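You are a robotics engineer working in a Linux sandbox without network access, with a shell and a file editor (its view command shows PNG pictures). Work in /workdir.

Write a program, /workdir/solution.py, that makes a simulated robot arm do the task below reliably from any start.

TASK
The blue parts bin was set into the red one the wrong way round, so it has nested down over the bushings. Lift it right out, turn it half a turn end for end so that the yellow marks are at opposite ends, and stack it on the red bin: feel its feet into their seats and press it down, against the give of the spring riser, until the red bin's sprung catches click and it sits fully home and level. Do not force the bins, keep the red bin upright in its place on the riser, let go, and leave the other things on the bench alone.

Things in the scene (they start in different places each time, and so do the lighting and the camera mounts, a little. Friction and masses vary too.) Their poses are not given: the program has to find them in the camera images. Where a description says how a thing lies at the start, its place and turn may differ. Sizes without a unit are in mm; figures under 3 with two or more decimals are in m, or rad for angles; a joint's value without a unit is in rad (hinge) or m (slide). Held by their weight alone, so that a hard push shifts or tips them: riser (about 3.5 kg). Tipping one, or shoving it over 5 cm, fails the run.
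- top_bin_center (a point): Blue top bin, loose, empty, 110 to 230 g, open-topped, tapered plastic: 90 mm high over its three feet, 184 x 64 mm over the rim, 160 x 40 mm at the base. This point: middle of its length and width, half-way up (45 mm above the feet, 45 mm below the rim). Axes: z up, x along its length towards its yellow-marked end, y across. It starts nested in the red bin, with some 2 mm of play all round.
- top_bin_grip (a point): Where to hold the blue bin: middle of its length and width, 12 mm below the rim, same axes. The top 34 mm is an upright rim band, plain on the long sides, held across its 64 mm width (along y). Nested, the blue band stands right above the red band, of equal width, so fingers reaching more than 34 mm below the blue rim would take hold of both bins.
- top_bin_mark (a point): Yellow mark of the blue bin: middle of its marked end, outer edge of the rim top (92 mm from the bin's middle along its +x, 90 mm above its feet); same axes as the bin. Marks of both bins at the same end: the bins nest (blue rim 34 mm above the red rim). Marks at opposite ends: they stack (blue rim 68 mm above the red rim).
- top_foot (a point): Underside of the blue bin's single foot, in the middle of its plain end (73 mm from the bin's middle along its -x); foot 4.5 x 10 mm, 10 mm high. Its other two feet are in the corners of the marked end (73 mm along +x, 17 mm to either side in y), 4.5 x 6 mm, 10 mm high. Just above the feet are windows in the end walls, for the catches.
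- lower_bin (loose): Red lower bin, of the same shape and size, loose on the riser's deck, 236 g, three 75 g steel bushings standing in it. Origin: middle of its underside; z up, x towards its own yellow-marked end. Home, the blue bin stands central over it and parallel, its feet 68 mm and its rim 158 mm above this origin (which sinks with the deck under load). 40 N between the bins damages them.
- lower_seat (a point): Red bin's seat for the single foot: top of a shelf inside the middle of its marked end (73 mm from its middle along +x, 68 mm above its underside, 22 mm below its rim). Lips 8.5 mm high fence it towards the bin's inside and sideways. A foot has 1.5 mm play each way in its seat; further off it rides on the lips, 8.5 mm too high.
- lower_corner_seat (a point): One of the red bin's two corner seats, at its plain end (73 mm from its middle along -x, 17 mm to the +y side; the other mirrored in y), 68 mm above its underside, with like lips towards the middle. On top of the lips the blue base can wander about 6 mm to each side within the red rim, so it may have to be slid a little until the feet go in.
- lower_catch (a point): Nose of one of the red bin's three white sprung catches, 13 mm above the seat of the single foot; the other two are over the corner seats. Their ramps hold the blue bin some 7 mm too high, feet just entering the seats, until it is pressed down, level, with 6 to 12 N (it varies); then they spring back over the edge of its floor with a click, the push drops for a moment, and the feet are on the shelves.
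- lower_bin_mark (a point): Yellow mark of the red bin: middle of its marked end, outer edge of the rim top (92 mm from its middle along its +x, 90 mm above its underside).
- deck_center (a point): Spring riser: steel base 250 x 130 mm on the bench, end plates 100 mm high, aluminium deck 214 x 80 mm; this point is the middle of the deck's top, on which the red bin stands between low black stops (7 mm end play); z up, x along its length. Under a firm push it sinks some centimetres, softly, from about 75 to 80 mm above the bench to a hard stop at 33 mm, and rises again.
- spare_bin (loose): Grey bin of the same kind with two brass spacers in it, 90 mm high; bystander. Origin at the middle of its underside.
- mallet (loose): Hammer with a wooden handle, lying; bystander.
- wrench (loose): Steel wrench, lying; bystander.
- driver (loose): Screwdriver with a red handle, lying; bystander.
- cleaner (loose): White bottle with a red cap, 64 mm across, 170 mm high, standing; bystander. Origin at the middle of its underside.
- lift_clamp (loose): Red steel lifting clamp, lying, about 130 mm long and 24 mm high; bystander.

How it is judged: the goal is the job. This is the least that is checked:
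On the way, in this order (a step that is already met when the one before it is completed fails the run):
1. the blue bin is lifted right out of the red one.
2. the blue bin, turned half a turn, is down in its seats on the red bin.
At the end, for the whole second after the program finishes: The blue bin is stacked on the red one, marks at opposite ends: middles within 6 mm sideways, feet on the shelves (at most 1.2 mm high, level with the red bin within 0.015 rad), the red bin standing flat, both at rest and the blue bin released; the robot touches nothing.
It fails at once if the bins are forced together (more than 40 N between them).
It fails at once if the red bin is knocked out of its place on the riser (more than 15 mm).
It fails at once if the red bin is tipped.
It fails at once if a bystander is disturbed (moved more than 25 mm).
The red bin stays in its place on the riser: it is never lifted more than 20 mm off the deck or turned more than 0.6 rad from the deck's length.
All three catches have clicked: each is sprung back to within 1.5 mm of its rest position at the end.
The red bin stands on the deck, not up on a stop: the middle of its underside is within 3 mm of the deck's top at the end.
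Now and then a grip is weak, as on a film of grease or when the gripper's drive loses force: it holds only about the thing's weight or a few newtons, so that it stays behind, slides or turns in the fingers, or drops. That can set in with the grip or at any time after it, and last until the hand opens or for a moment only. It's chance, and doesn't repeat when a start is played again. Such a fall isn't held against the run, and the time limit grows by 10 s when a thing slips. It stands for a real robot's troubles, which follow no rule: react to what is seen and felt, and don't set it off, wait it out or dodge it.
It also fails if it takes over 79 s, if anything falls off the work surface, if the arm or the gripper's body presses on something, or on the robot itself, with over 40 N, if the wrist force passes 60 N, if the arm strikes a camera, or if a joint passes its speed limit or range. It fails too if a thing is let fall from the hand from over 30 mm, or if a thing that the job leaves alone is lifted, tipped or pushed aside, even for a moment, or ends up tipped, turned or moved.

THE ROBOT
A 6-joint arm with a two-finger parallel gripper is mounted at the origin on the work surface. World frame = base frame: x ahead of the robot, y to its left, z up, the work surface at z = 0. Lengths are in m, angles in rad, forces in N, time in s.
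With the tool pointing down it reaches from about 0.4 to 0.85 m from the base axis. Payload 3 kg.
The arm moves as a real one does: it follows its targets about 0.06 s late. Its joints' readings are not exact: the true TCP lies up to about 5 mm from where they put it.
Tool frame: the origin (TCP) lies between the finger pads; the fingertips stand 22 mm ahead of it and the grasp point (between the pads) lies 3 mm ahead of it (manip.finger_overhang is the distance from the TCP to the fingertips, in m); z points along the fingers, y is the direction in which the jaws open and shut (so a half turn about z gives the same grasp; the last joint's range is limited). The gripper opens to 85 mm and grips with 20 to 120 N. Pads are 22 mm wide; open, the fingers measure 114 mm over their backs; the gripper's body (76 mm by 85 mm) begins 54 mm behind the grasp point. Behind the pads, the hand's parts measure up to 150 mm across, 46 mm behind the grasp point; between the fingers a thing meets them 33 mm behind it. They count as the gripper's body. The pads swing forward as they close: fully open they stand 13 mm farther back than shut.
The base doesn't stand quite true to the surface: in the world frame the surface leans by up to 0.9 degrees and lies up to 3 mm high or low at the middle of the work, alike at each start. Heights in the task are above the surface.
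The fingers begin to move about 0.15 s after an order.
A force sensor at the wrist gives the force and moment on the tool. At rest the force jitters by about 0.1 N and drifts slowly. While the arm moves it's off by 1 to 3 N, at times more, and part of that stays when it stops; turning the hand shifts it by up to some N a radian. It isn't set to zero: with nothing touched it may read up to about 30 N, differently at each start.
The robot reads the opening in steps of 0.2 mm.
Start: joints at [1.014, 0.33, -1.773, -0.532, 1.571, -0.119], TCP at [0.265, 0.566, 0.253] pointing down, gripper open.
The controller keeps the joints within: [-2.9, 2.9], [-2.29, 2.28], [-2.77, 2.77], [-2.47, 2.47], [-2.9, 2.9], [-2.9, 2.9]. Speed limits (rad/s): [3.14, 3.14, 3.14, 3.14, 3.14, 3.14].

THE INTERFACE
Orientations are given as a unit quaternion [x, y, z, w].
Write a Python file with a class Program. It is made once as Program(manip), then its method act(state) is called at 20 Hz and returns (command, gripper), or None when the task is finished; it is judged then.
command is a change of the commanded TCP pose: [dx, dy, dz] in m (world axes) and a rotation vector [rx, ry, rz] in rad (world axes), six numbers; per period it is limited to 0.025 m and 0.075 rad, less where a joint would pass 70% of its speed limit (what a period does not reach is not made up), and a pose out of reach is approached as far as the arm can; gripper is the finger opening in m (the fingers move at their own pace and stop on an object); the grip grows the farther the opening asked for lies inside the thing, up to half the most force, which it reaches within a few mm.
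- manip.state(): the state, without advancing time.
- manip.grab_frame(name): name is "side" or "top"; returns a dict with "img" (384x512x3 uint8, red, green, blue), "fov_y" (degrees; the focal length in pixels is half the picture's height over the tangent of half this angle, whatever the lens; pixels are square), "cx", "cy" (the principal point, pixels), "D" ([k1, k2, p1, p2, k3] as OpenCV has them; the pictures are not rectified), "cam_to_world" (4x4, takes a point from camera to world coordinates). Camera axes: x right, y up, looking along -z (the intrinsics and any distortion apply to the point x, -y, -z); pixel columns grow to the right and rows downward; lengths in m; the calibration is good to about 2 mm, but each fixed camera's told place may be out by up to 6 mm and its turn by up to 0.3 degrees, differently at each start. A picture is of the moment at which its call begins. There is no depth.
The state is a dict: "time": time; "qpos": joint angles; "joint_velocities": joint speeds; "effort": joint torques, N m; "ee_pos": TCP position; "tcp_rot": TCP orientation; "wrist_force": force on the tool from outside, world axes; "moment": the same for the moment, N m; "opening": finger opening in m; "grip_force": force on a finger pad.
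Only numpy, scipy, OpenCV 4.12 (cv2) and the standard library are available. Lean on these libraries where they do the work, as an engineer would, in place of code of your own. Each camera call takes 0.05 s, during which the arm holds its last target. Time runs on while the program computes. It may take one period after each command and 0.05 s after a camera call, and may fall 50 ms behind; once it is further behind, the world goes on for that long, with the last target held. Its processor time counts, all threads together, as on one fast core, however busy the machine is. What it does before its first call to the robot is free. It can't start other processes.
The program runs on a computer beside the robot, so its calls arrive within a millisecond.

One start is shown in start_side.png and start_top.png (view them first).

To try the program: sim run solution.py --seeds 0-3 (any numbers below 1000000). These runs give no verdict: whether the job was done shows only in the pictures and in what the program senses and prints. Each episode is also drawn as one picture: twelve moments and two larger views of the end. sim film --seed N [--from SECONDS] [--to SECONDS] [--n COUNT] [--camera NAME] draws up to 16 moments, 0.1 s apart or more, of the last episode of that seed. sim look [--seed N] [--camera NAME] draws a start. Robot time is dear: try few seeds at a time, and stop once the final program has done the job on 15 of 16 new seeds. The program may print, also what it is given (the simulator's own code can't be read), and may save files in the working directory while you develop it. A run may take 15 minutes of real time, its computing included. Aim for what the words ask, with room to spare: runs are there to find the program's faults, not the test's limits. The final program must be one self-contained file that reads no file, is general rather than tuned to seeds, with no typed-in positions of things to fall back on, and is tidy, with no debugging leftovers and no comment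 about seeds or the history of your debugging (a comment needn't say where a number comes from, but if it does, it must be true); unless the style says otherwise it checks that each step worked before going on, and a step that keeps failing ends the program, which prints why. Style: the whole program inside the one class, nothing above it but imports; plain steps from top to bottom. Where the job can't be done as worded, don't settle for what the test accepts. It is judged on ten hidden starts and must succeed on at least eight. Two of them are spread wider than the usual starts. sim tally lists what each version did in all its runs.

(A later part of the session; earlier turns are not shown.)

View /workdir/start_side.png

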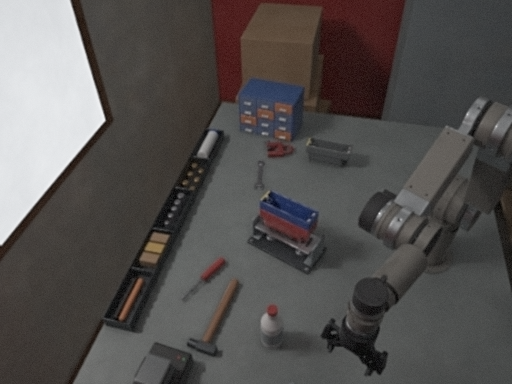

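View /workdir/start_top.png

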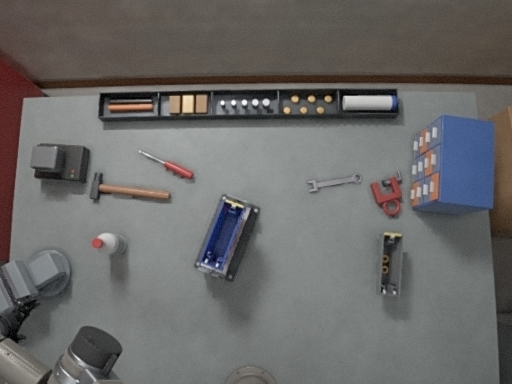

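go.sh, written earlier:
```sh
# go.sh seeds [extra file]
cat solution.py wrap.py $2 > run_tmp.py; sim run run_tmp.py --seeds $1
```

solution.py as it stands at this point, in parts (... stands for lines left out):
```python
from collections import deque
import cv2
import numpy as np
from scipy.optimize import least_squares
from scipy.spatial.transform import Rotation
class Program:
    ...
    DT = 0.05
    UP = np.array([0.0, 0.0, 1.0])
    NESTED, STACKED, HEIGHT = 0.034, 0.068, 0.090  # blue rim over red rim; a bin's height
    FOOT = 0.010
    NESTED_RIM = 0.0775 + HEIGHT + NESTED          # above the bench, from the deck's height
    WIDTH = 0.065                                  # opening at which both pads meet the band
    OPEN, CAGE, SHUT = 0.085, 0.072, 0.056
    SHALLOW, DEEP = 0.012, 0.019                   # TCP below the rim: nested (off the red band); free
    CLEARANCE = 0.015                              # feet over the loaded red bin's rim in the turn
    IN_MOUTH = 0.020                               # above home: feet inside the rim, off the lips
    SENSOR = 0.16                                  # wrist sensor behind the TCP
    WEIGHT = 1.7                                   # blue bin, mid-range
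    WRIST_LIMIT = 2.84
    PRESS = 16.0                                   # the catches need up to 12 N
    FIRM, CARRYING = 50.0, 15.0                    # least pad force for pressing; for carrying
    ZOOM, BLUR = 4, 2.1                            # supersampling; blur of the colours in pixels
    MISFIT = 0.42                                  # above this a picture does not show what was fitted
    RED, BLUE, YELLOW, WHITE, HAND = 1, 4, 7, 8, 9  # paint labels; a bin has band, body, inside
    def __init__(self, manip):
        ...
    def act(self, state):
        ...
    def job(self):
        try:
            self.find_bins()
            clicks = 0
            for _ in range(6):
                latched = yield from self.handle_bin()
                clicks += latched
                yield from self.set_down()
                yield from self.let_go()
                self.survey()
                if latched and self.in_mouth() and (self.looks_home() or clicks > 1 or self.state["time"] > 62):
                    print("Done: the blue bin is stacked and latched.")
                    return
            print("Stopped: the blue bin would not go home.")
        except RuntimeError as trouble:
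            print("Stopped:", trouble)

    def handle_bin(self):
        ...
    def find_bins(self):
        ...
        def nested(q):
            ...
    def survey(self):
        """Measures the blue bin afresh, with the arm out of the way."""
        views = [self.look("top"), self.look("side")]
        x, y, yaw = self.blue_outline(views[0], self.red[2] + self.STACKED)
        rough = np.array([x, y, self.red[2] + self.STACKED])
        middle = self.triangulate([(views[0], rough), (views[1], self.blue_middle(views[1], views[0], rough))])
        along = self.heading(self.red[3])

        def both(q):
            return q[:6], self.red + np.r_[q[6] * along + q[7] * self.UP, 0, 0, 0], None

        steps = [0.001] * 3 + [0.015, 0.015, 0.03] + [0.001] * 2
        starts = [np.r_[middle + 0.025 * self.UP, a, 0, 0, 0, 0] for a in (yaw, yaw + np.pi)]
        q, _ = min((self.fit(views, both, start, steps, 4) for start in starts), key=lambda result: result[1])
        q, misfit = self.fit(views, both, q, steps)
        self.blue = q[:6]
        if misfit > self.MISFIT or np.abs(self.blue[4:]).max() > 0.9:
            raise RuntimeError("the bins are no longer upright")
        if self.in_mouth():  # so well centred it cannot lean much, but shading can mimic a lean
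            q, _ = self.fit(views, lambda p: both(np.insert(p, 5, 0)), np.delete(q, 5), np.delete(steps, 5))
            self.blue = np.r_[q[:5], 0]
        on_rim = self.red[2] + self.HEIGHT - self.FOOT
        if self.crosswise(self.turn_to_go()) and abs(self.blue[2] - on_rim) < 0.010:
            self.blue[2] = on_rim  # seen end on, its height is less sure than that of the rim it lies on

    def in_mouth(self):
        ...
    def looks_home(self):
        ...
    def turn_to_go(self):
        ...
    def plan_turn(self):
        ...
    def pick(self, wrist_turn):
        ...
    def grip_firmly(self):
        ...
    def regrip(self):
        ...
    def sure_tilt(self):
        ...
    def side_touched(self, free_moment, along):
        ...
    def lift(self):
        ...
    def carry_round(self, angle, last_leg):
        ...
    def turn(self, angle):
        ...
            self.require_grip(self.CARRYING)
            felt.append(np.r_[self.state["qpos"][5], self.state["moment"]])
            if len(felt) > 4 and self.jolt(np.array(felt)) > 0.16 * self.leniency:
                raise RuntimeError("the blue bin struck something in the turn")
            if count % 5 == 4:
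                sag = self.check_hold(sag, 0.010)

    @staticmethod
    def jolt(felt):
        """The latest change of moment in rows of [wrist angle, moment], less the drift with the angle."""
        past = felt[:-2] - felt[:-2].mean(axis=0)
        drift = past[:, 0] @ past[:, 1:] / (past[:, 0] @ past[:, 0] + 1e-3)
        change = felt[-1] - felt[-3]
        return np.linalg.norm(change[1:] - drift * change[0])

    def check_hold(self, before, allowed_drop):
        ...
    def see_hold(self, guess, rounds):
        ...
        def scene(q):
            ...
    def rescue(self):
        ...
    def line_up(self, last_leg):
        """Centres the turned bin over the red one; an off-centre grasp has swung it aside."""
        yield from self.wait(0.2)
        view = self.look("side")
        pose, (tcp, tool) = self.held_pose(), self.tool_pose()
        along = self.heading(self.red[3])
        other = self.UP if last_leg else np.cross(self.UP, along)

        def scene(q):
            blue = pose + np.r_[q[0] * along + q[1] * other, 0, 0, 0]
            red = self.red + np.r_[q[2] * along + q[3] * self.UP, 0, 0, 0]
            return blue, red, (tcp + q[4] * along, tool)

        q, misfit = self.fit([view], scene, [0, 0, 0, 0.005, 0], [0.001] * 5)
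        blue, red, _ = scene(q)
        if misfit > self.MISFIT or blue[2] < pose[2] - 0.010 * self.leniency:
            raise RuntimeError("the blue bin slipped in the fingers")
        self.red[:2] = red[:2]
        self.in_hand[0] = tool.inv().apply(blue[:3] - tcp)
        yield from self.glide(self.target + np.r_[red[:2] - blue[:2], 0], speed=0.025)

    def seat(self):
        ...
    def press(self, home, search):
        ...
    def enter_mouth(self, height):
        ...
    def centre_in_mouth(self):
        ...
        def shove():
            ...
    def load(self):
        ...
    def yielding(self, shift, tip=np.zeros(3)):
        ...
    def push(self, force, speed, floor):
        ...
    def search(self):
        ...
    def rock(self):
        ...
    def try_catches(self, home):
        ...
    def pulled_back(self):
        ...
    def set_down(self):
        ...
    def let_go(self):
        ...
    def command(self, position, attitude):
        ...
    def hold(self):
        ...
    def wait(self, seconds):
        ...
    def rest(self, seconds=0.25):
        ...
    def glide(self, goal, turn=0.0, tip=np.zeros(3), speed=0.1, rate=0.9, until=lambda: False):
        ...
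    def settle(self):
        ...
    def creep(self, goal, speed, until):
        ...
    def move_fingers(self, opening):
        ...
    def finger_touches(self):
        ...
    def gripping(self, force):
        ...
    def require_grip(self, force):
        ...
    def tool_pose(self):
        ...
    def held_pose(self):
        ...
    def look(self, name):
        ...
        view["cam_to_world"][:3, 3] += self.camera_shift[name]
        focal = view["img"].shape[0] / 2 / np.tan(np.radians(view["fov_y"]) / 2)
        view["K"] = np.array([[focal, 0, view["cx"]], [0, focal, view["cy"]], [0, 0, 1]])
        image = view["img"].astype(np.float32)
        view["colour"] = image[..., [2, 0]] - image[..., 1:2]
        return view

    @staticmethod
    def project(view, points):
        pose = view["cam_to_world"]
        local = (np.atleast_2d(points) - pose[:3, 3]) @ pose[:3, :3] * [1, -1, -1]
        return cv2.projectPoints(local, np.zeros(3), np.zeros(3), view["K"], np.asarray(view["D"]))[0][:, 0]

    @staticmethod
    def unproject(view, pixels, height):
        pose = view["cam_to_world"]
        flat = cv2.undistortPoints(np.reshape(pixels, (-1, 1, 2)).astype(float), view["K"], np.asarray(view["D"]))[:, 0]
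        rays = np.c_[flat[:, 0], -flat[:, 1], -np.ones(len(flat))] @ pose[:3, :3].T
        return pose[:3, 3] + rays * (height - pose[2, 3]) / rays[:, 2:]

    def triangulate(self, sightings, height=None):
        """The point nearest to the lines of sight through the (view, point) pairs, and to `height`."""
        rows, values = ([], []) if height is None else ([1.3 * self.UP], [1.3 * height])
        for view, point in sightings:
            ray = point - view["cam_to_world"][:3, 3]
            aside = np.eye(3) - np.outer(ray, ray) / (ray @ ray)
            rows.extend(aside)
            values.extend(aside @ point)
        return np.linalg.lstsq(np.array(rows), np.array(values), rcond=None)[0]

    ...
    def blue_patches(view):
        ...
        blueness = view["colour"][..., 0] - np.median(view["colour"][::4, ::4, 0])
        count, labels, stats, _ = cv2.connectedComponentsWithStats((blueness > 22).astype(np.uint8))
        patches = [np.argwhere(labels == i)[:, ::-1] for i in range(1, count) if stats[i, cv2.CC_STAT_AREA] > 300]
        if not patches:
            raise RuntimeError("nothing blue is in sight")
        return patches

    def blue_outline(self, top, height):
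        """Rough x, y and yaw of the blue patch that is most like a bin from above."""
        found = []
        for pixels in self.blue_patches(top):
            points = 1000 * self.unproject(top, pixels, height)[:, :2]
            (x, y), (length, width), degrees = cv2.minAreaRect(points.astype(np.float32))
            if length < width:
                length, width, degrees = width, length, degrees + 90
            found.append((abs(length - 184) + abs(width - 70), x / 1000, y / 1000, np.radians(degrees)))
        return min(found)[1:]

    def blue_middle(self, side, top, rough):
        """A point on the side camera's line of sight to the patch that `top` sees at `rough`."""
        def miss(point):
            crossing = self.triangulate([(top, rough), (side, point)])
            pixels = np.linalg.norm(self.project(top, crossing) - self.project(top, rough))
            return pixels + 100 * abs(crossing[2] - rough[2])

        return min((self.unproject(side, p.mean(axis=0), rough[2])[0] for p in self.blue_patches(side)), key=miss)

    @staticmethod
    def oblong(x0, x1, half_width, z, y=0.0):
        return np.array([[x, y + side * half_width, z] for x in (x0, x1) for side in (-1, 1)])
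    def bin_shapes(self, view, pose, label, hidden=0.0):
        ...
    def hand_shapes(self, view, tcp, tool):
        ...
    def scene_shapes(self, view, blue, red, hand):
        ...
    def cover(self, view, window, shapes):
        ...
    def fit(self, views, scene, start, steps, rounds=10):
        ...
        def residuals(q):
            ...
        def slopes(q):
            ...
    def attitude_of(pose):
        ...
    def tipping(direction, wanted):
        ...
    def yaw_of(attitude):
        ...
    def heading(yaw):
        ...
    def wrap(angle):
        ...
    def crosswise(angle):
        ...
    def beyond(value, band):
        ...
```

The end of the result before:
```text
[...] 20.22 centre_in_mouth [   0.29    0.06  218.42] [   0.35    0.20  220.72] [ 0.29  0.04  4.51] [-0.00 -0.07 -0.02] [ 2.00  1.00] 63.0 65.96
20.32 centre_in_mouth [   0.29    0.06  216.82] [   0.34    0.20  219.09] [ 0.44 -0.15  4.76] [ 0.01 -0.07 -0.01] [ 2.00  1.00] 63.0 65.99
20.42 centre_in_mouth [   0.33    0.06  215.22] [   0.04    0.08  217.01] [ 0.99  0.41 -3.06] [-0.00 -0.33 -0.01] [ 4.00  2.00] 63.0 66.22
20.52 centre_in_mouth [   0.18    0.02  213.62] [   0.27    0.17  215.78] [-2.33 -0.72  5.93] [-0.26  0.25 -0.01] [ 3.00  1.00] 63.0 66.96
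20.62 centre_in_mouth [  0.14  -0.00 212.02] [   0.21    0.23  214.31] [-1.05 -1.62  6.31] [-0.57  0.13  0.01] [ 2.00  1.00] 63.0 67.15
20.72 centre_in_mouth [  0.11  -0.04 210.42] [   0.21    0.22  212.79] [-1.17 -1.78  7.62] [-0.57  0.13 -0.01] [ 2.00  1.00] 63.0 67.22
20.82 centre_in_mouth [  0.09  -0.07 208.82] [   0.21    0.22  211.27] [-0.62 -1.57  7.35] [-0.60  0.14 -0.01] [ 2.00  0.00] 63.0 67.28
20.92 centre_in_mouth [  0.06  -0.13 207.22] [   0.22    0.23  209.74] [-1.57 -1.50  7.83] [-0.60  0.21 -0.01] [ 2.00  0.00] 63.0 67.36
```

```bash
cd /workdir && python3 - <<'E'
s=open('solution.py').read()
s=s.replace("""                    print("Done: the blue bin is stacked and latched.")
""","""                    print(f"Done: the blue bin is latched, rim {1000 * (self.blue[2] - self.red[2]):.1f} mm over "
                          f"the red one's, pitch {self.blue[4]:.3f} rad, as the cameras see it.")
""")
open('solution.py','w').write(s)
E
md5sum solution.py; sim run solution.py --seeds 200-203
```

```text
3565ad4334c52329e72afc28f7f70e35  solution.py
seed 200: ran (48.98 s, 1.32 s of it while the program computed)
  peaks (forces smoothed over 0.04 s; joint_speed as a share of its limit): {'wrist_N': 16.18, 'joint_speed': 0.41}
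  printed:
    Done: the blue bin is latched, rim 68.4 mm over the red one's, pitch -0.004 rad, as the cameras see it.
seed 201: ran (33.64 s, 0.84 s of it while the program computed)
  peaks (forces smoothed over 0.04 s; joint_speed as a share of its limit): {'wrist_N': 16.4, 'joint_speed': 0.41}
  printed:
    Stopped: the bins are no longer upright
seed 202: ran (34.55 s, 0.65 s of it while the program computed)
  peaks (forces smoothed over 0.04 s; joint_speed as a share of its limit): {'wrist_N': 16.43, 'joint_speed': 0.41}
  printed:
    Done: the blue bin is latched, rim 66.8 mm over the red one's, pitch 0.017 rad, as the cameras see it.
seed 203: ran (47.49 s, 1.24 s of it while the program computed)
  peaks (forces smoothed over 0.04 s; joint_speed as a share of its limit): {'wrist_N': 15.99, 'joint_speed': 0.41}
  printed:
    Done: the blue bin is latched, rim 67.9 mm over the red one's, pitch -0.007 rad, as the cameras see it.
seed 200 drawn, picture: /workdir/pics/film_39_200.png
seed 201 drawn, picture: /workdir/pics/film_39_201.png
seed 202 drawn, picture: /workdir/pics/film_39_202.png
seed 203 drawn, picture: /workdir/pics/film_39_203.png
4 run
```

View /workdir/pics/film_39_201.png

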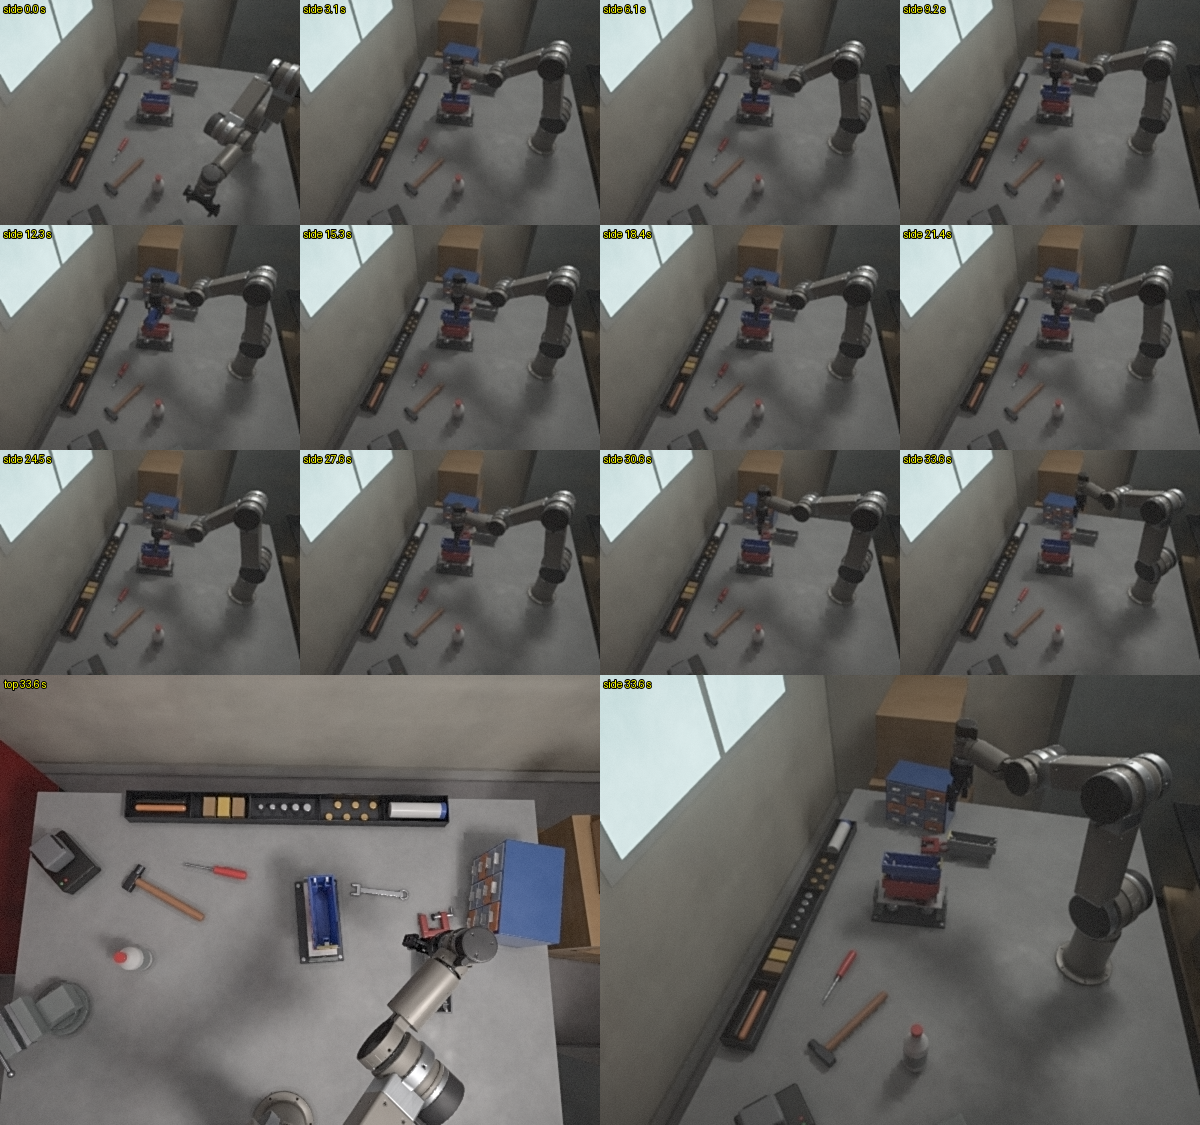

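```bash
cd /workdir && sh go.sh 201; cat > patch.py <<'E'
import pickle,glob,sys,cv2,numpy as np
from solution import Program
P=Program(None)
log,fr,fits=pickle.load(open(sorted(glob.glob('e_*.pkl'))[-1],'rb'))
T=[]
for i,n in((-2,'top'),(-1,'side')):
    v=dict(fr[i][1][n]);im=v['img'].astype(np.float32);v['colour']=im[...,[2,0]]-im[...,1:2]
    b=v['colour'][...,0]-np.median(v['colour'][::4,::4,0])
    o=v['img'][...,::-1].copy(); o[b>22]=(0,255,0)
    print(n,[(len(p),p.mean(0).round()) for p in P.blue_patches(v)])
    T.append(np.hstack([o,np.dstack([np.clip(b*5,0,255).astype(np.uint8)]*3)]))
cv2.imwrite('c.png',np.vstack(T))
for f in fits[-5:]: print(f[0],f[1].round(3),f[2])
E
python3 patch.py
```

View /workdir/c.png

```text
seed 201: ran (34.18 s, 0.97 s of it while the program computed)
  peaks (forces smoothed over 0.04 s; joint_speed as a share of its limit): {'wrist_N': 16.55, 'joint_speed': 0.41}
  printed:
      fit find_bins [576.3 -92.2  92.5] 0.11
      picked: offset [ 0.5 -5.6  0. ] q6 -0.39 open 63.0
      hold 2/-0/8/20 1/-0/21/19 1/-1/17/20 2/-3/19/22 0/-4/48/22 1/-5/21 1/-7/19 -1/-4/19 -4/-4/23 -8/-8/25 -8/-6/23 -12/-5/-52/18 -12/-3/-68/19 -12/-1/-38/19 -11/-0/-18/19 -11/1/-1/20
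      fit line_up [11.  -0.4 -1.   2.1  7.7] 0.19
      wall True -7.8
      wall True 7.9
      pull F [-0.1 -0.3 -3.6] Mc(cNm) [  5.7 -11.   -0.1] tilt(mrad) [-5.6 -0.5] moved [ -0.5   1.4 -28.2]
      times pick 0.0 lift 7.7 turn 9.5 line_up 14.4 seat 15.2 centre_in_mouth 16.9 rock 24.3 try_catches 25.5 set_down 27.7 let_go 28.5
      fit survey [ 546.2  -69.8  547.9 3214.9  -85.4  160.7   -0.2    8.9] 0.46
    Stopped: the bins are no longer upright
seed 201 drawn, picture: /workdir/pics/film_40_201.png
1 run
top [(4479, array([463., 185.])), (1591, array([277., 200.]))]
side [(880, array([275.,  80.]))]
see_hold [-0.011  0.001 -0.001] 0.20427925638281869
line_up [ 0.011 -0.    -0.001  0.002  0.008] 0.18823202164569386
<genexpr> [ 0.542 -0.069  0.559  0.083 -0.039 -0.037 -0.     0.007] 0.48368346368976706
<genexpr> [ 0.545 -0.069  0.557  3.221 -0.025  0.057 -0.     0.007] 0.46909024100001945
survey [ 0.546 -0.07   0.548  3.215 -0.085  0.161 -0.     0.009] 0.46224255136982817
```

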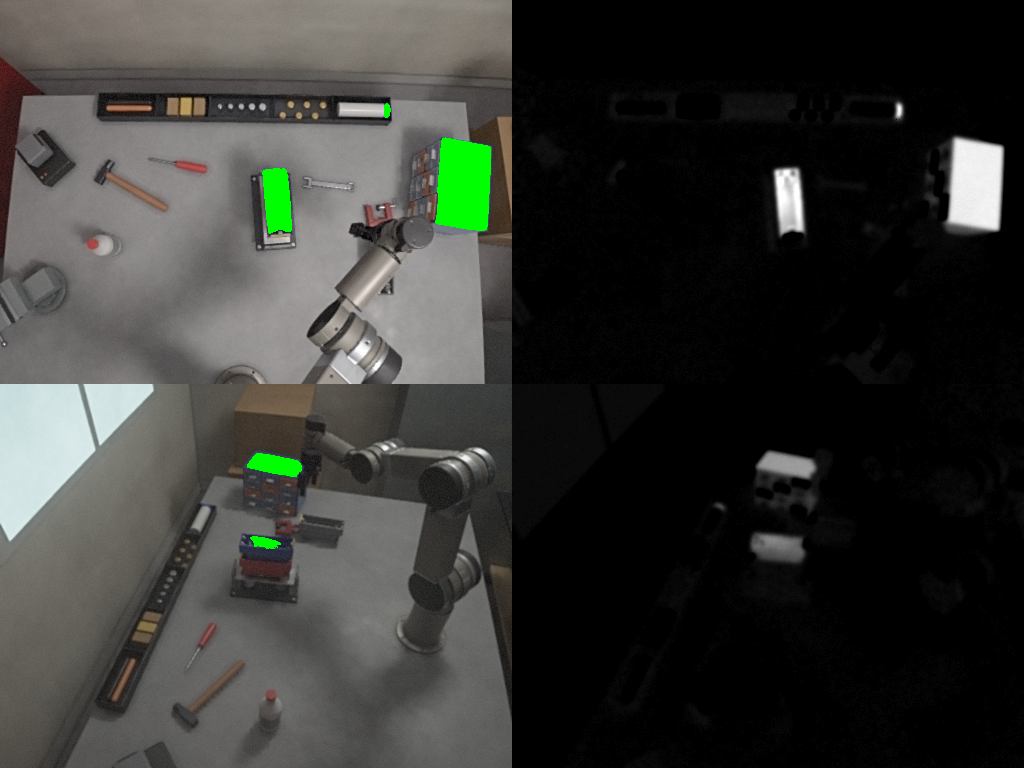

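```bash
cd /workdir && mkdir -p looks && sim look --seed 300 --camera side; ls pics | tail -30 | tr '\n' ' '; sim look --help
```

```text
picture: /workdir/pics/look_24.png
film_6_1.png film_7_3.png film_8_5.png film_9_0.png look_1.png look_10.png look_11.png look_12.png look_13.png look_14.png look_15.png look_16.png look_17.png look_18.png look_19.png look_2.png look_20.png look_21.png look_22.png look_24.png look_3.png look_4.png look_5.png look_6.png look_7.png look_8.png look_9.png part_0_5.png part_1_3.png part_2_3.png usage: sim look [-h] [--seed SEED] [--camera CAMERA]

options:
  -h, --help       show this help message and exit
  --seed SEED
  --camera CAMERA
```

```bash
cd /workdir && for s in $(seq 300 329); do for c in side top; do f=$(sim look --seed $s --camera $c | awk '{print $2}'); mv $f looks/${c}_$s.png; done; done; python3 - <<'E'
import cv2,glob,numpy as np,pickle
print(cv2.imread('looks/side_300.png').shape)
def meas(img):
    im=img.astype(np.float32); b=im[...,2]-im[...,1]
    lum=cv2.GaussianBlur(im[...,2],(0,0),2.1)
    r=b/(lum+20); return r-np.median(r[::4,::4])
for c in('side','top'):
    T=[]
    for s in range(300,330):
        img=cv2.resize(cv2.imread(f'looks/{c}_{s}.png'),(512,384),interpolation=cv2.INTER_AREA)[...,::-1]
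        r=meas(img);o=img[...,::-1].copy();o[r>.10]=(0,255,255);o[r>.16]=(0,255,0);o[r>.24]=(0,0,255)
        T.append(cv2.resize(o,(320,240),interpolation=cv2.INTER_AREA))
    cv2.imwrite(c+'_all.png',np.vstack([np.hstack(T[i:i+5]) for i in range(0,30,5)]))
E
```

View /workdir/side_all.png

View /workdir/top_all.png

```text
(384, 512, 3)
```

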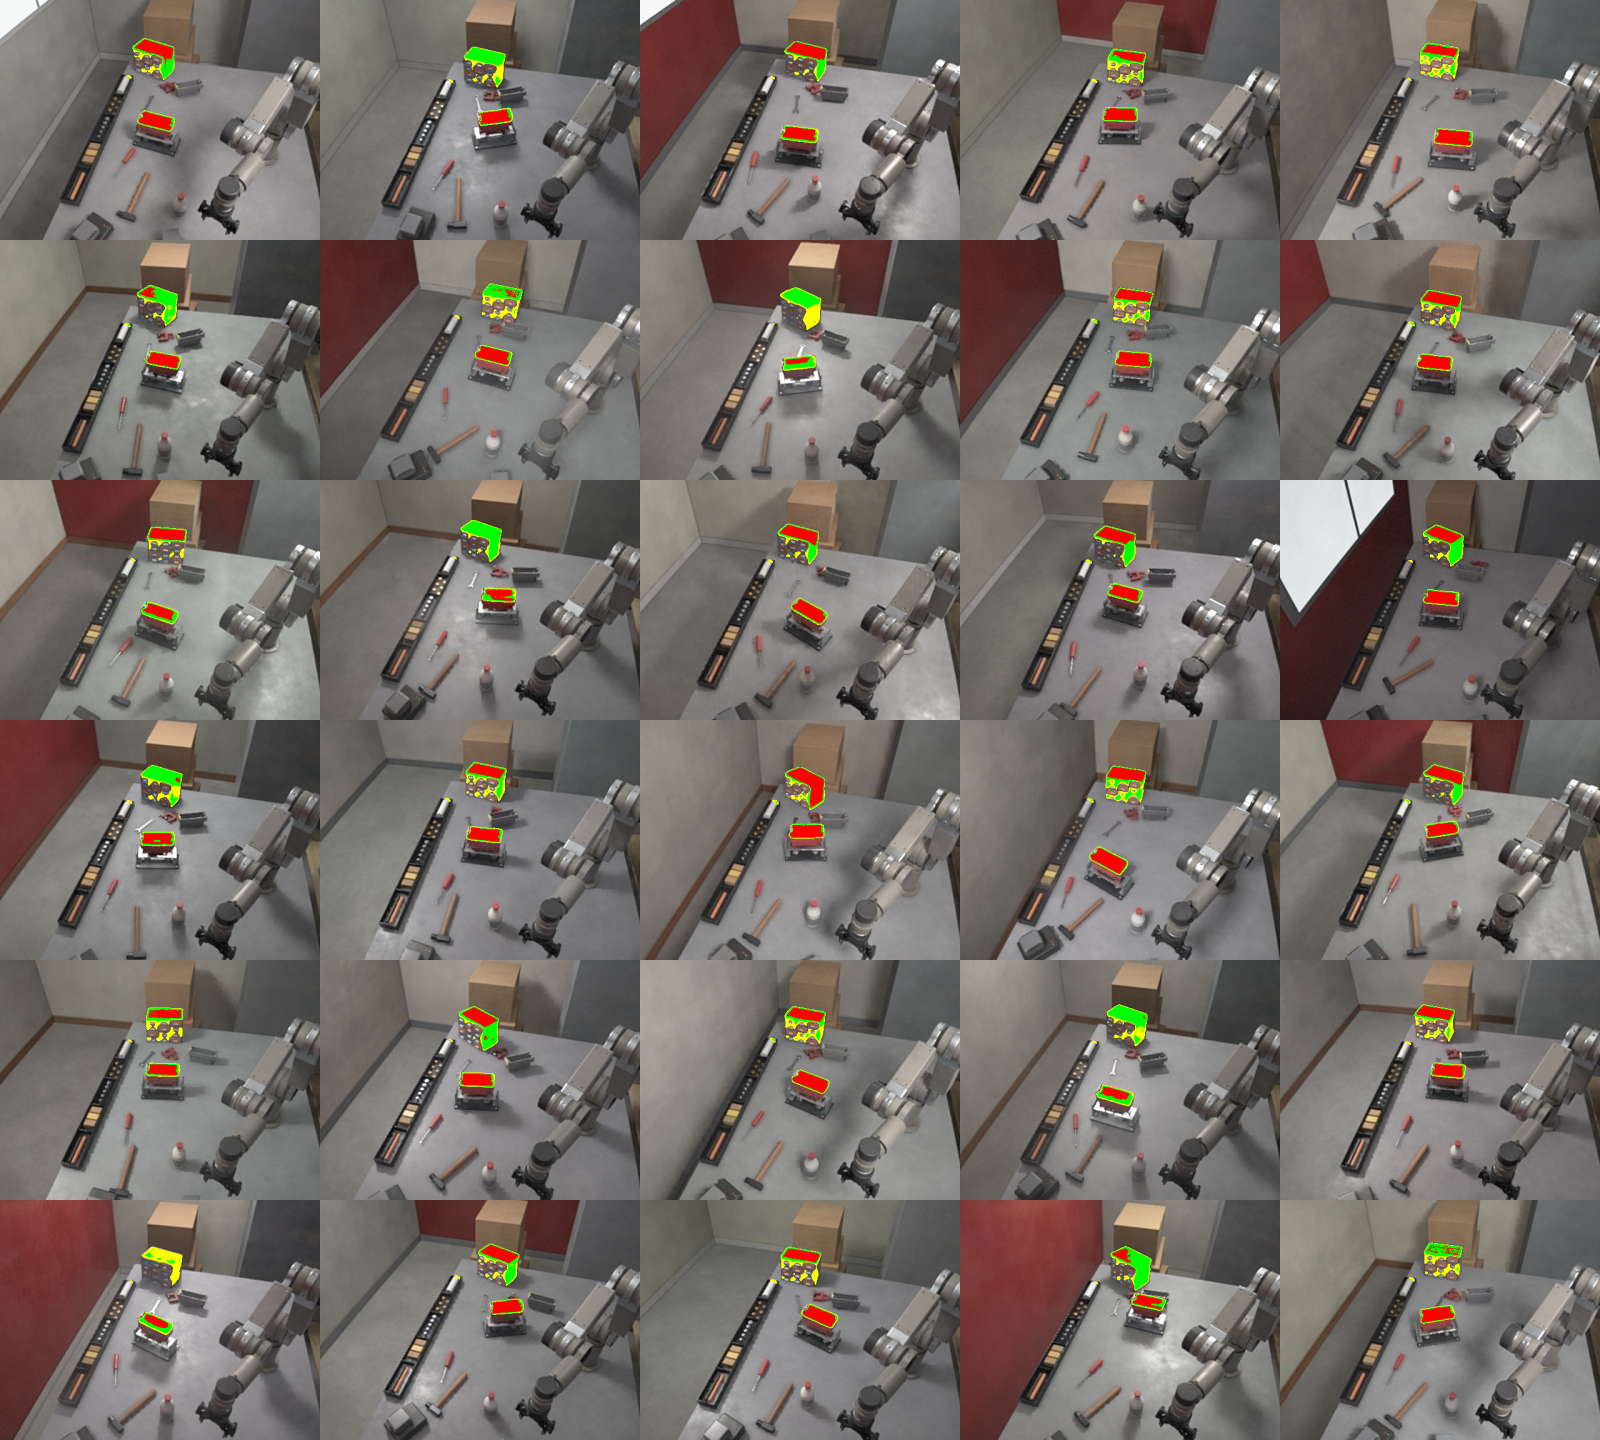

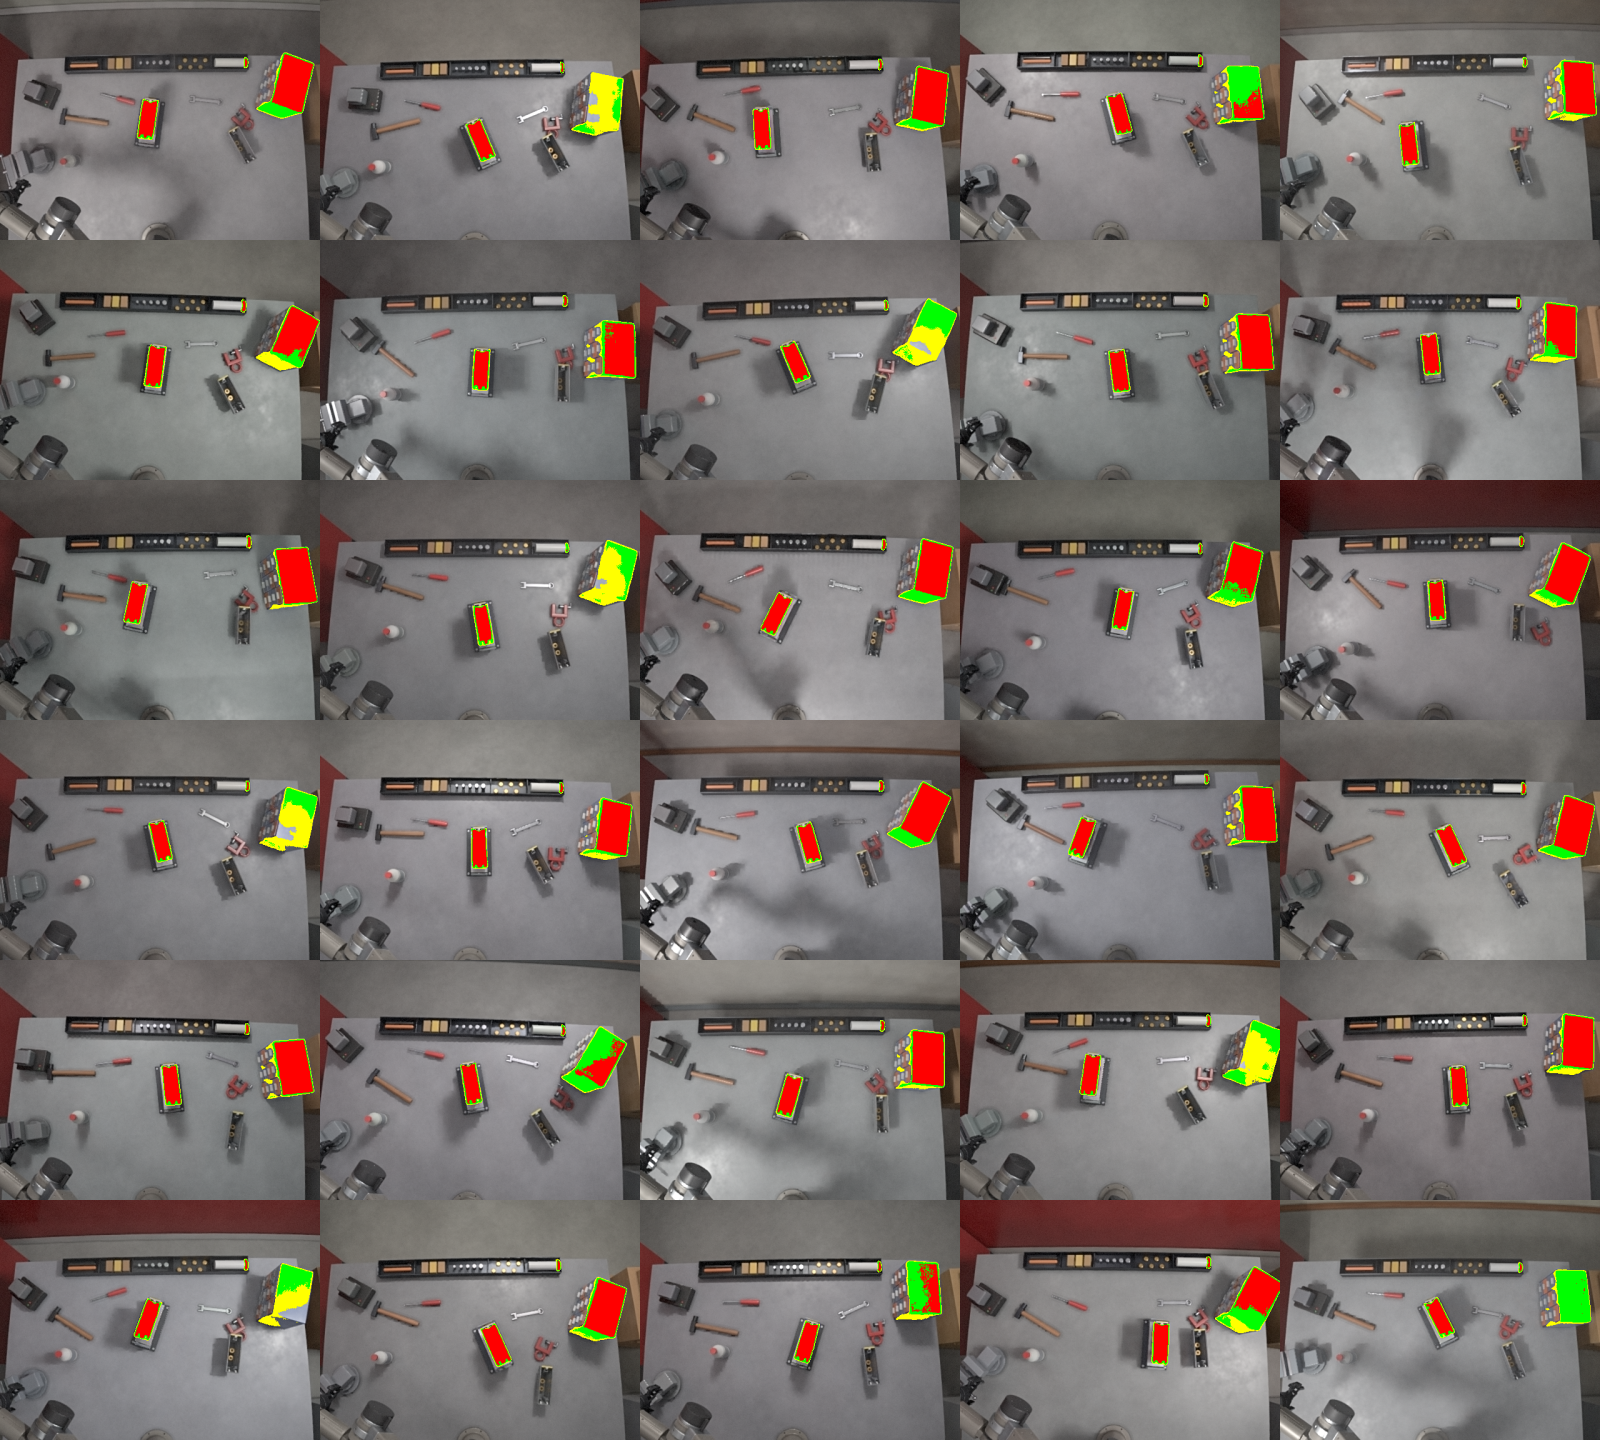

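```bash
cd /workdir && python3 - <<'E'
s=open('solution.py').read()
a=s.index("        x, y, yaw = self.blue_outline(views[0], self.red[2] + self.STACKED)")
b=s.index("        along = self.heading(self.red[3])\n\n        def both")
s=s[:a]+s[b:]
s=s.replace("""        starts = [np.r_[middle + 0.025 * self.UP, a, 0, 0, 0, 0] for a in (yaw, yaw + np.pi)]
""","""        starts = []
        for height in (self.red[2] + self.STACKED + 0.006, self.red[2] + self.NESTED, self.HEIGHT):
            x, y, yaw = self.blue_outline(views[0], height)
            starts += [[x, y, height, a, 0, 0, 0, 0] for a in (yaw, yaw + np.pi)]
""")
s=s.replace('''"""Measures the blue bin afresh, with the arm out of the way."""''','''"""Measures the blue bin afresh, be it on the red one, nested in it or on the bench."""''')
a=s.index("    @staticmethod\n    def blue_patches")
b=s.index("    @staticmethod\n    def oblong")
s=s[:a]+'''    def blue_outline(self, top, height):
        """Rough x, y and yaw of the blue patch that is most like a bin from above."""
        brightness = cv2.GaussianBlur(top["img"][..., 2].astype(np.float32), (0, 0), self.BLUR)
        blueness = top["colour"][..., 0] / (brightness + 20)
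        blue = blueness - np.median(blueness[::4, ::4]) > 0.15
        found = []
        for outline in cv2.findContours(blue.astype(np.uint8), cv2.RETR_EXTERNAL, cv2.CHAIN_APPROX_NONE)[0]:
            if cv2.contourArea(outline) > 300:
                points = 1000 * self.unproject(top, outline, height)[:, :2]
                (x, y), (length, width), degrees = cv2.minAreaRect(points.astype(np.float32))
                if length < width:
                    length, width, degrees = width, length, degrees + 90
                found.append((abs(length - 184) + abs(width - 70), x / 1000, y / 1000, np.radians(degrees)))
        if not found:
            raise RuntimeError("nothing blue is in sight")
        return min(found)[1:]

'''+s[b:]
s=s.replace("def triangulate(self, sightings, height=None):","def triangulate(self, sightings, height):")
s=s.replace("rows, values = ([], []) if height is None else ([1.3 * self.UP], [1.3 * height])","rows, values = [1.3 * self.UP], [1.3 * height]")
open('solution.py','w').write(s)
E
cat > sv2.py <<'E'
import pickle,glob,sys,cv2,numpy as np,time
from solution import Program
np.set_printoptions(precision=1,suppress=True,linewidth=170)
class M:
    def grab_frame(s,n): return s.v[n]
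for fn in sorted(glob.glob('e_*.pkl')):
    try: log,fr,fits=pickle.load(open(fn,'rb'))
    except Exception: continue
    m=M();P=Program(m)
    try:
        m.v={'top':fr[0][1]['top'],'side':fr[1][1]['side']}
    except Exception: continue
    P.find_bins(); old=[f for f in fits if f[0]=='find_bins']
    for f in fits:
        if f[0]!='survey' or len(f[1])!=8: continue
        who,q,mm,sc,k=f
        P.camera_shift={'top':np.zeros(3),'side':np.zeros(3)}
        m.v={'top':fr[k-2][1]['top'],'side':fr[k-1][1]['side']}
        al=P.heading(sc[1][3]); P.red=red=sc[1]-np.r_[q[6]*al+q[7]*P.UP,0,0,0]
        B=np.c_[al,np.cross(P.UP,al),P.UP];t=time.process_time();e=''
        try:P.survey()
        except RuntimeError as x: e=x
        p=P.blue
        print(fn[-11:-4],'old togo %5.2f'%P.wrap(red[3]+np.pi-q[3]),(q[:3]-red[:3])@B*1e3,'%.3f %.3f'%(q[4],q[5]),'| new togo %5.2f'%P.turn_to_go(),(p[:3]-red[:3])@B*1e3,'%.3f %.3f  %.2fs'%(p[4],p[5],time.process_time()-t),e)
E
OMP_NUM_THREADS=1 OPENBLAS_NUM_THREADS=1 python3 sv2.py
```

```text
4641692 old togo -1.56 [-0.8 -1.  80.8] 0.011 -0.015 | new togo -1.56 [-0.6 -0.9 80. ] 0.009 -0.026  1.29s 
4641692 old togo -0.00 [ 0.1 -0.  65.6] 0.004 -0.063 | new togo -0.00 [ 0.3  1.2 65.7] 0.009 0.000  1.16s 
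5089387 old togo  3.14 [ 0.1  0.6 33.2] 0.007 0.030 | new togo  3.14 [ 0.2  0.8 33.5] 0.008 0.035  0.91s 
5314214 old togo -0.00 [ 1.5  2.2 67.2] 0.020 0.034 | new togo -0.00 [ 1.7  1.6 67.6] 0.021 0.000  1.13s 
5451278 old togo -1.58 [-2.3  1.4 79.1] 0.018 0.067 | new togo -1.58 [-2.3  1.4 80. ] 0.024 0.067  1.13s 
5451278 old togo -0.00 [-3.1 -0.8 67.7] 0.007 -0.016 | new togo -0.00 [-2.9 -0.5 67.6] 0.004 0.000  1.09s 
5452751 old togo -1.57 [-1.9 -2.4 77.8] 0.011 0.049 | new togo -1.56 [-1.8 -2.3 80. ] 0.007 0.045  1.12s 
5452751 old togo  0.00 [-2.3 -0.3 67.5] -0.004 -0.081 | new togo  0.00 [-2.   1.2 66.9] -0.004 0.000  1.32s 
5453002 old togo  1.56 [-3.1  4.5 78.9] -0.020 -0.042 | new togo  1.57 [-3.3  4.4 80. ] -0.019 -0.050  0.98s 
5453002 old togo -0.00 [-2.9  0.7 67.2] -0.015 -0.058 | new togo -0.01 [-3.6  1.7 66.8] -0.006 0.000  1.01s 
5483206 old togo -1.58 [-1.2 -0.1 79.5] 0.067 0.015 | new togo -1.58 [-1.5  0.2 80. ] 0.052 0.015  1.08s 
5483206 old togo  0.01 [-6.1 -0.9 75.6] -0.031 -0.031 | new togo  0.01 [-5.8 -0.6 75. ] -0.042 0.000  1.19s 
5483206 old togo  0.00 [-5.9  1.6 74. ] -0.050 -0.002 | new togo  0.01 [-6.1  1.7 74.3] -0.043 0.000  1.12s 
5609708 old togo  2.55 [ 2.  -2.4 77.7] -0.002 -0.022 | new togo  2.55 [ 2.  -2.2 77.5] -0.003 -0.025  1.02s 
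5609708 old togo  0.00 [-1.7 -0.1 67.6] -0.009 -0.040 | new togo  0.00 [-1.4  0.5 67.6] -0.006 0.000  1.20s 
5631751 old togo -2.86 [  81.3 -240.3  -84.3] 0.364 0.648 | new togo -2.86 [  82.2 -236.2  -78.4] 0.359 0.550  1.65s 
5744488 old togo  0.00 [  2.1 -44.8  52.6] 0.034 -0.796 | new togo  0.00 [  2.1 -44.9  52.6] 0.036 -0.799  1.20s 
5817122 old togo -1.58 [-1.6  0.2 80.7] 0.062 0.015 | new togo -1.58 [-1.5 -0.  80. ] 0.056 0.024  1.07s 
5817122 old togo  0.00 [-3.3  2.7 67.6] -0.022 0.018 | new togo  0.00 [-3.3  2.4 67.7] -0.019 0.000  1.05s 
5817122 old togo  0.01 [-2.4  2.9 68.4] -0.018 -0.010 | new togo  0.01 [-2.4  3.  67.7] -0.026 0.000  1.07s 
5943179 old togo -1.58 [ 3.1  1.2 85.8] 0.040 0.044 | new togo -1.58 [ 3.5  1.  80. ] 0.033 0.035  1.09s 
5943179 old togo  0.01 [-3.6  0.1 67.3] 0.006 0.008 | new togo  0.01 [-3.8 -0.1 67.9] 0.015 0.000  1.08s 
6006603 old togo  1.58 [-1.7  2.6 79.8] -0.021 -0.009 | new togo  1.58 [-1.3  2.4 80. ] -0.028 0.004  1.05s 
6006603 old togo  0.00 [-2.9  1.5 67.7] -0.002 -0.086 | new togo  0.00 [-2.6  3.2 67.4] 0.000 0.000  1.11s 
6013705 old togo  1.53 [ 1.  -1.4 80. ] 0.011 0.002 | new togo  1.53 [ 1.2 -1.4 80. ] 0.002 0.009  1.08s 
6013705 old togo  0.00 [-1.6  3.4 68.2] 0.006 -0.019 | new togo  0.00 [-1.7  3.7 68. ] 0.009 0.000  1.13s 
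6053687 old togo -1.56 [ 0.7  3.8 81.7] 0.030 -0.007 | new togo -1.56 [ 0.7  3.9 80. ] 0.030 -0.003  1.08s 
6053687 old togo -1.51 [ 0.4 -1.2 80.8] 0.042 0.036 | new togo -1.51 [ 0.6 -1.1 80. ] 0.032 0.028  1.12s 
6053687 old togo -1.50 [ 0.9 -0.3 80.4] 0.031 0.019 | new togo -1.50 [ 0.8 -0.4 80. ] 0.027 0.024  1.10s 
6239530 old togo -1.56 [ 0.8  3.7 80. ] 0.033 -0.014 | new togo -1.56 [ 0.6  3.9 80. ] 0.039 -0.000  1.05s 
6239530 old togo -0.00 [ 0.9  0.6 66.5] -0.003 -0.022 | new togo -0.00 [ 1.   1.  66.5] -0.001 0.000  1.06s 
6313297 old togo -1.61 [ 3.4  2.  80. ] 0.031 0.011 | new togo -1.61 [ 3.3  1.9 80. ] 0.039 0.015  1.10s 
6313297 old togo  0.00 [-3.5  1.5 67.5] 0.015 0.063 | new togo  0.00 [-3.7  0.8 68.7] 0.020 0.000  1.12s 
6388471 old togo  0.01 [ 1.7 -2.1 68.7] -0.009 -0.051 | new togo  0.01 [ 1.8 -1.4 67.8] -0.015 0.000  1.14s 
6402717 old togo -0.00 [-0.5  2.3 68.1] 0.036 -0.055 | new togo -0.00 [-0.7  3.1 66.8] 0.032 0.000  1.13s 
6405095 old togo -1.58 [-2.1  0.4 80. ] 0.041 0.004 | new togo -1.58 [-1.9  0.7 80. ] 0.025 -0.001  1.09s 
6405095 old togo -0.00 [-2.2 -6.2 69. ] 0.001 -0.247 | new togo -0.00 [-1.7 -1.  67.5] -0.001 0.000  1.13s 
6405194 old togo -1.57 [-1.1 -0.4 80. ] 0.029 0.020 | new togo -1.57 [-1.3 -0.6 80. ] 0.038 0.027  1.07s 
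6405194 old togo -0.01 [-2.9 -1.2 67.4] -0.002 -0.069 | new togo -0.01 [-2.5  0.1 67. ] -0.005 0.000  1.06s 
6546982 old togo -1.58 [-1.3  0.4 80. ] 0.074 -0.010 | new togo -1.58 [-1.6  0.6 80. ] 0.081 -0.005  1.03s 
6546982 old togo -0.00 [-2.3  0.6 68.1] -0.011 0.038 | new togo -0.00 [-2.7  0.  68.8] -0.008 0.000  1.04s 
6549684 old togo  1.56 [ 1.4 -1.5 80. ] -0.025 0.001 | new togo  1.56 [ 0.9 -1.3 80. ] -0.020 -0.000  0.90s 
6549684 old togo -0.00 [-1.5  1.9 66.7] -0.002 -0.013 | new togo -0.00 [-1.4  2.9 65.3] -0.009 0.000  1.01s 
6550668 old togo -1.57 [-1.9  2.7 80. ] 0.062 0.015 | new togo -1.57 [-2.1  3.  80. ] 0.027 0.040  1.08s 
6550668 old togo -0.00 [-1.6 -1.1 68. ] -0.008 -0.045 | new togo -0.00 [-1.1 -0.6 67.6] -0.010 0.000  1.10s 
6555054 old togo -1.58 [-1.3  8.  80. ] 0.043 0.033 | new togo -1.58 [-1.5  8.1 80. ] 0.030 0.043  1.09s 
6555054 old togo  0.00 [-1.1  0.1 68.2] -0.003 -0.033 | new togo -0.00 [-1.1  0.5 67.7] 0.002 0.000  1.06s 
6620880 old togo  0.00 [ 1.3 -1.5 74.5] 0.006 -0.048 | new togo  0.00 [ 1.5 -0.9 74.1] 0.011 0.000  1.13s 
6620880 old togo  0.00 [ 0.4 -0.7 68.5] -0.007 -0.056 | new togo -0.00 [ 0.6  0.4 68.3] -0.005 0.000  1.00s 
6678842 old togo  0.01 [ 1.1 -0.5 67.9] -0.009 -0.037 | new togo  0.00 [ 1.2 -0.  67.7] -0.009 0.000  1.13s 
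6678842 old togo  0.00 [ 2.5 -1.1 68.9] -0.008 -0.040 | new togo  0.00 [ 2.5 -0.5 68.5] -0.011 0.000  1.18s 
6829682 old togo  0.02 [-25.5  28.  381.1] -0.085 0.161 | new togo -0.00 [-0.3  2.  65.7] 0.009 0.000  1.06s
```

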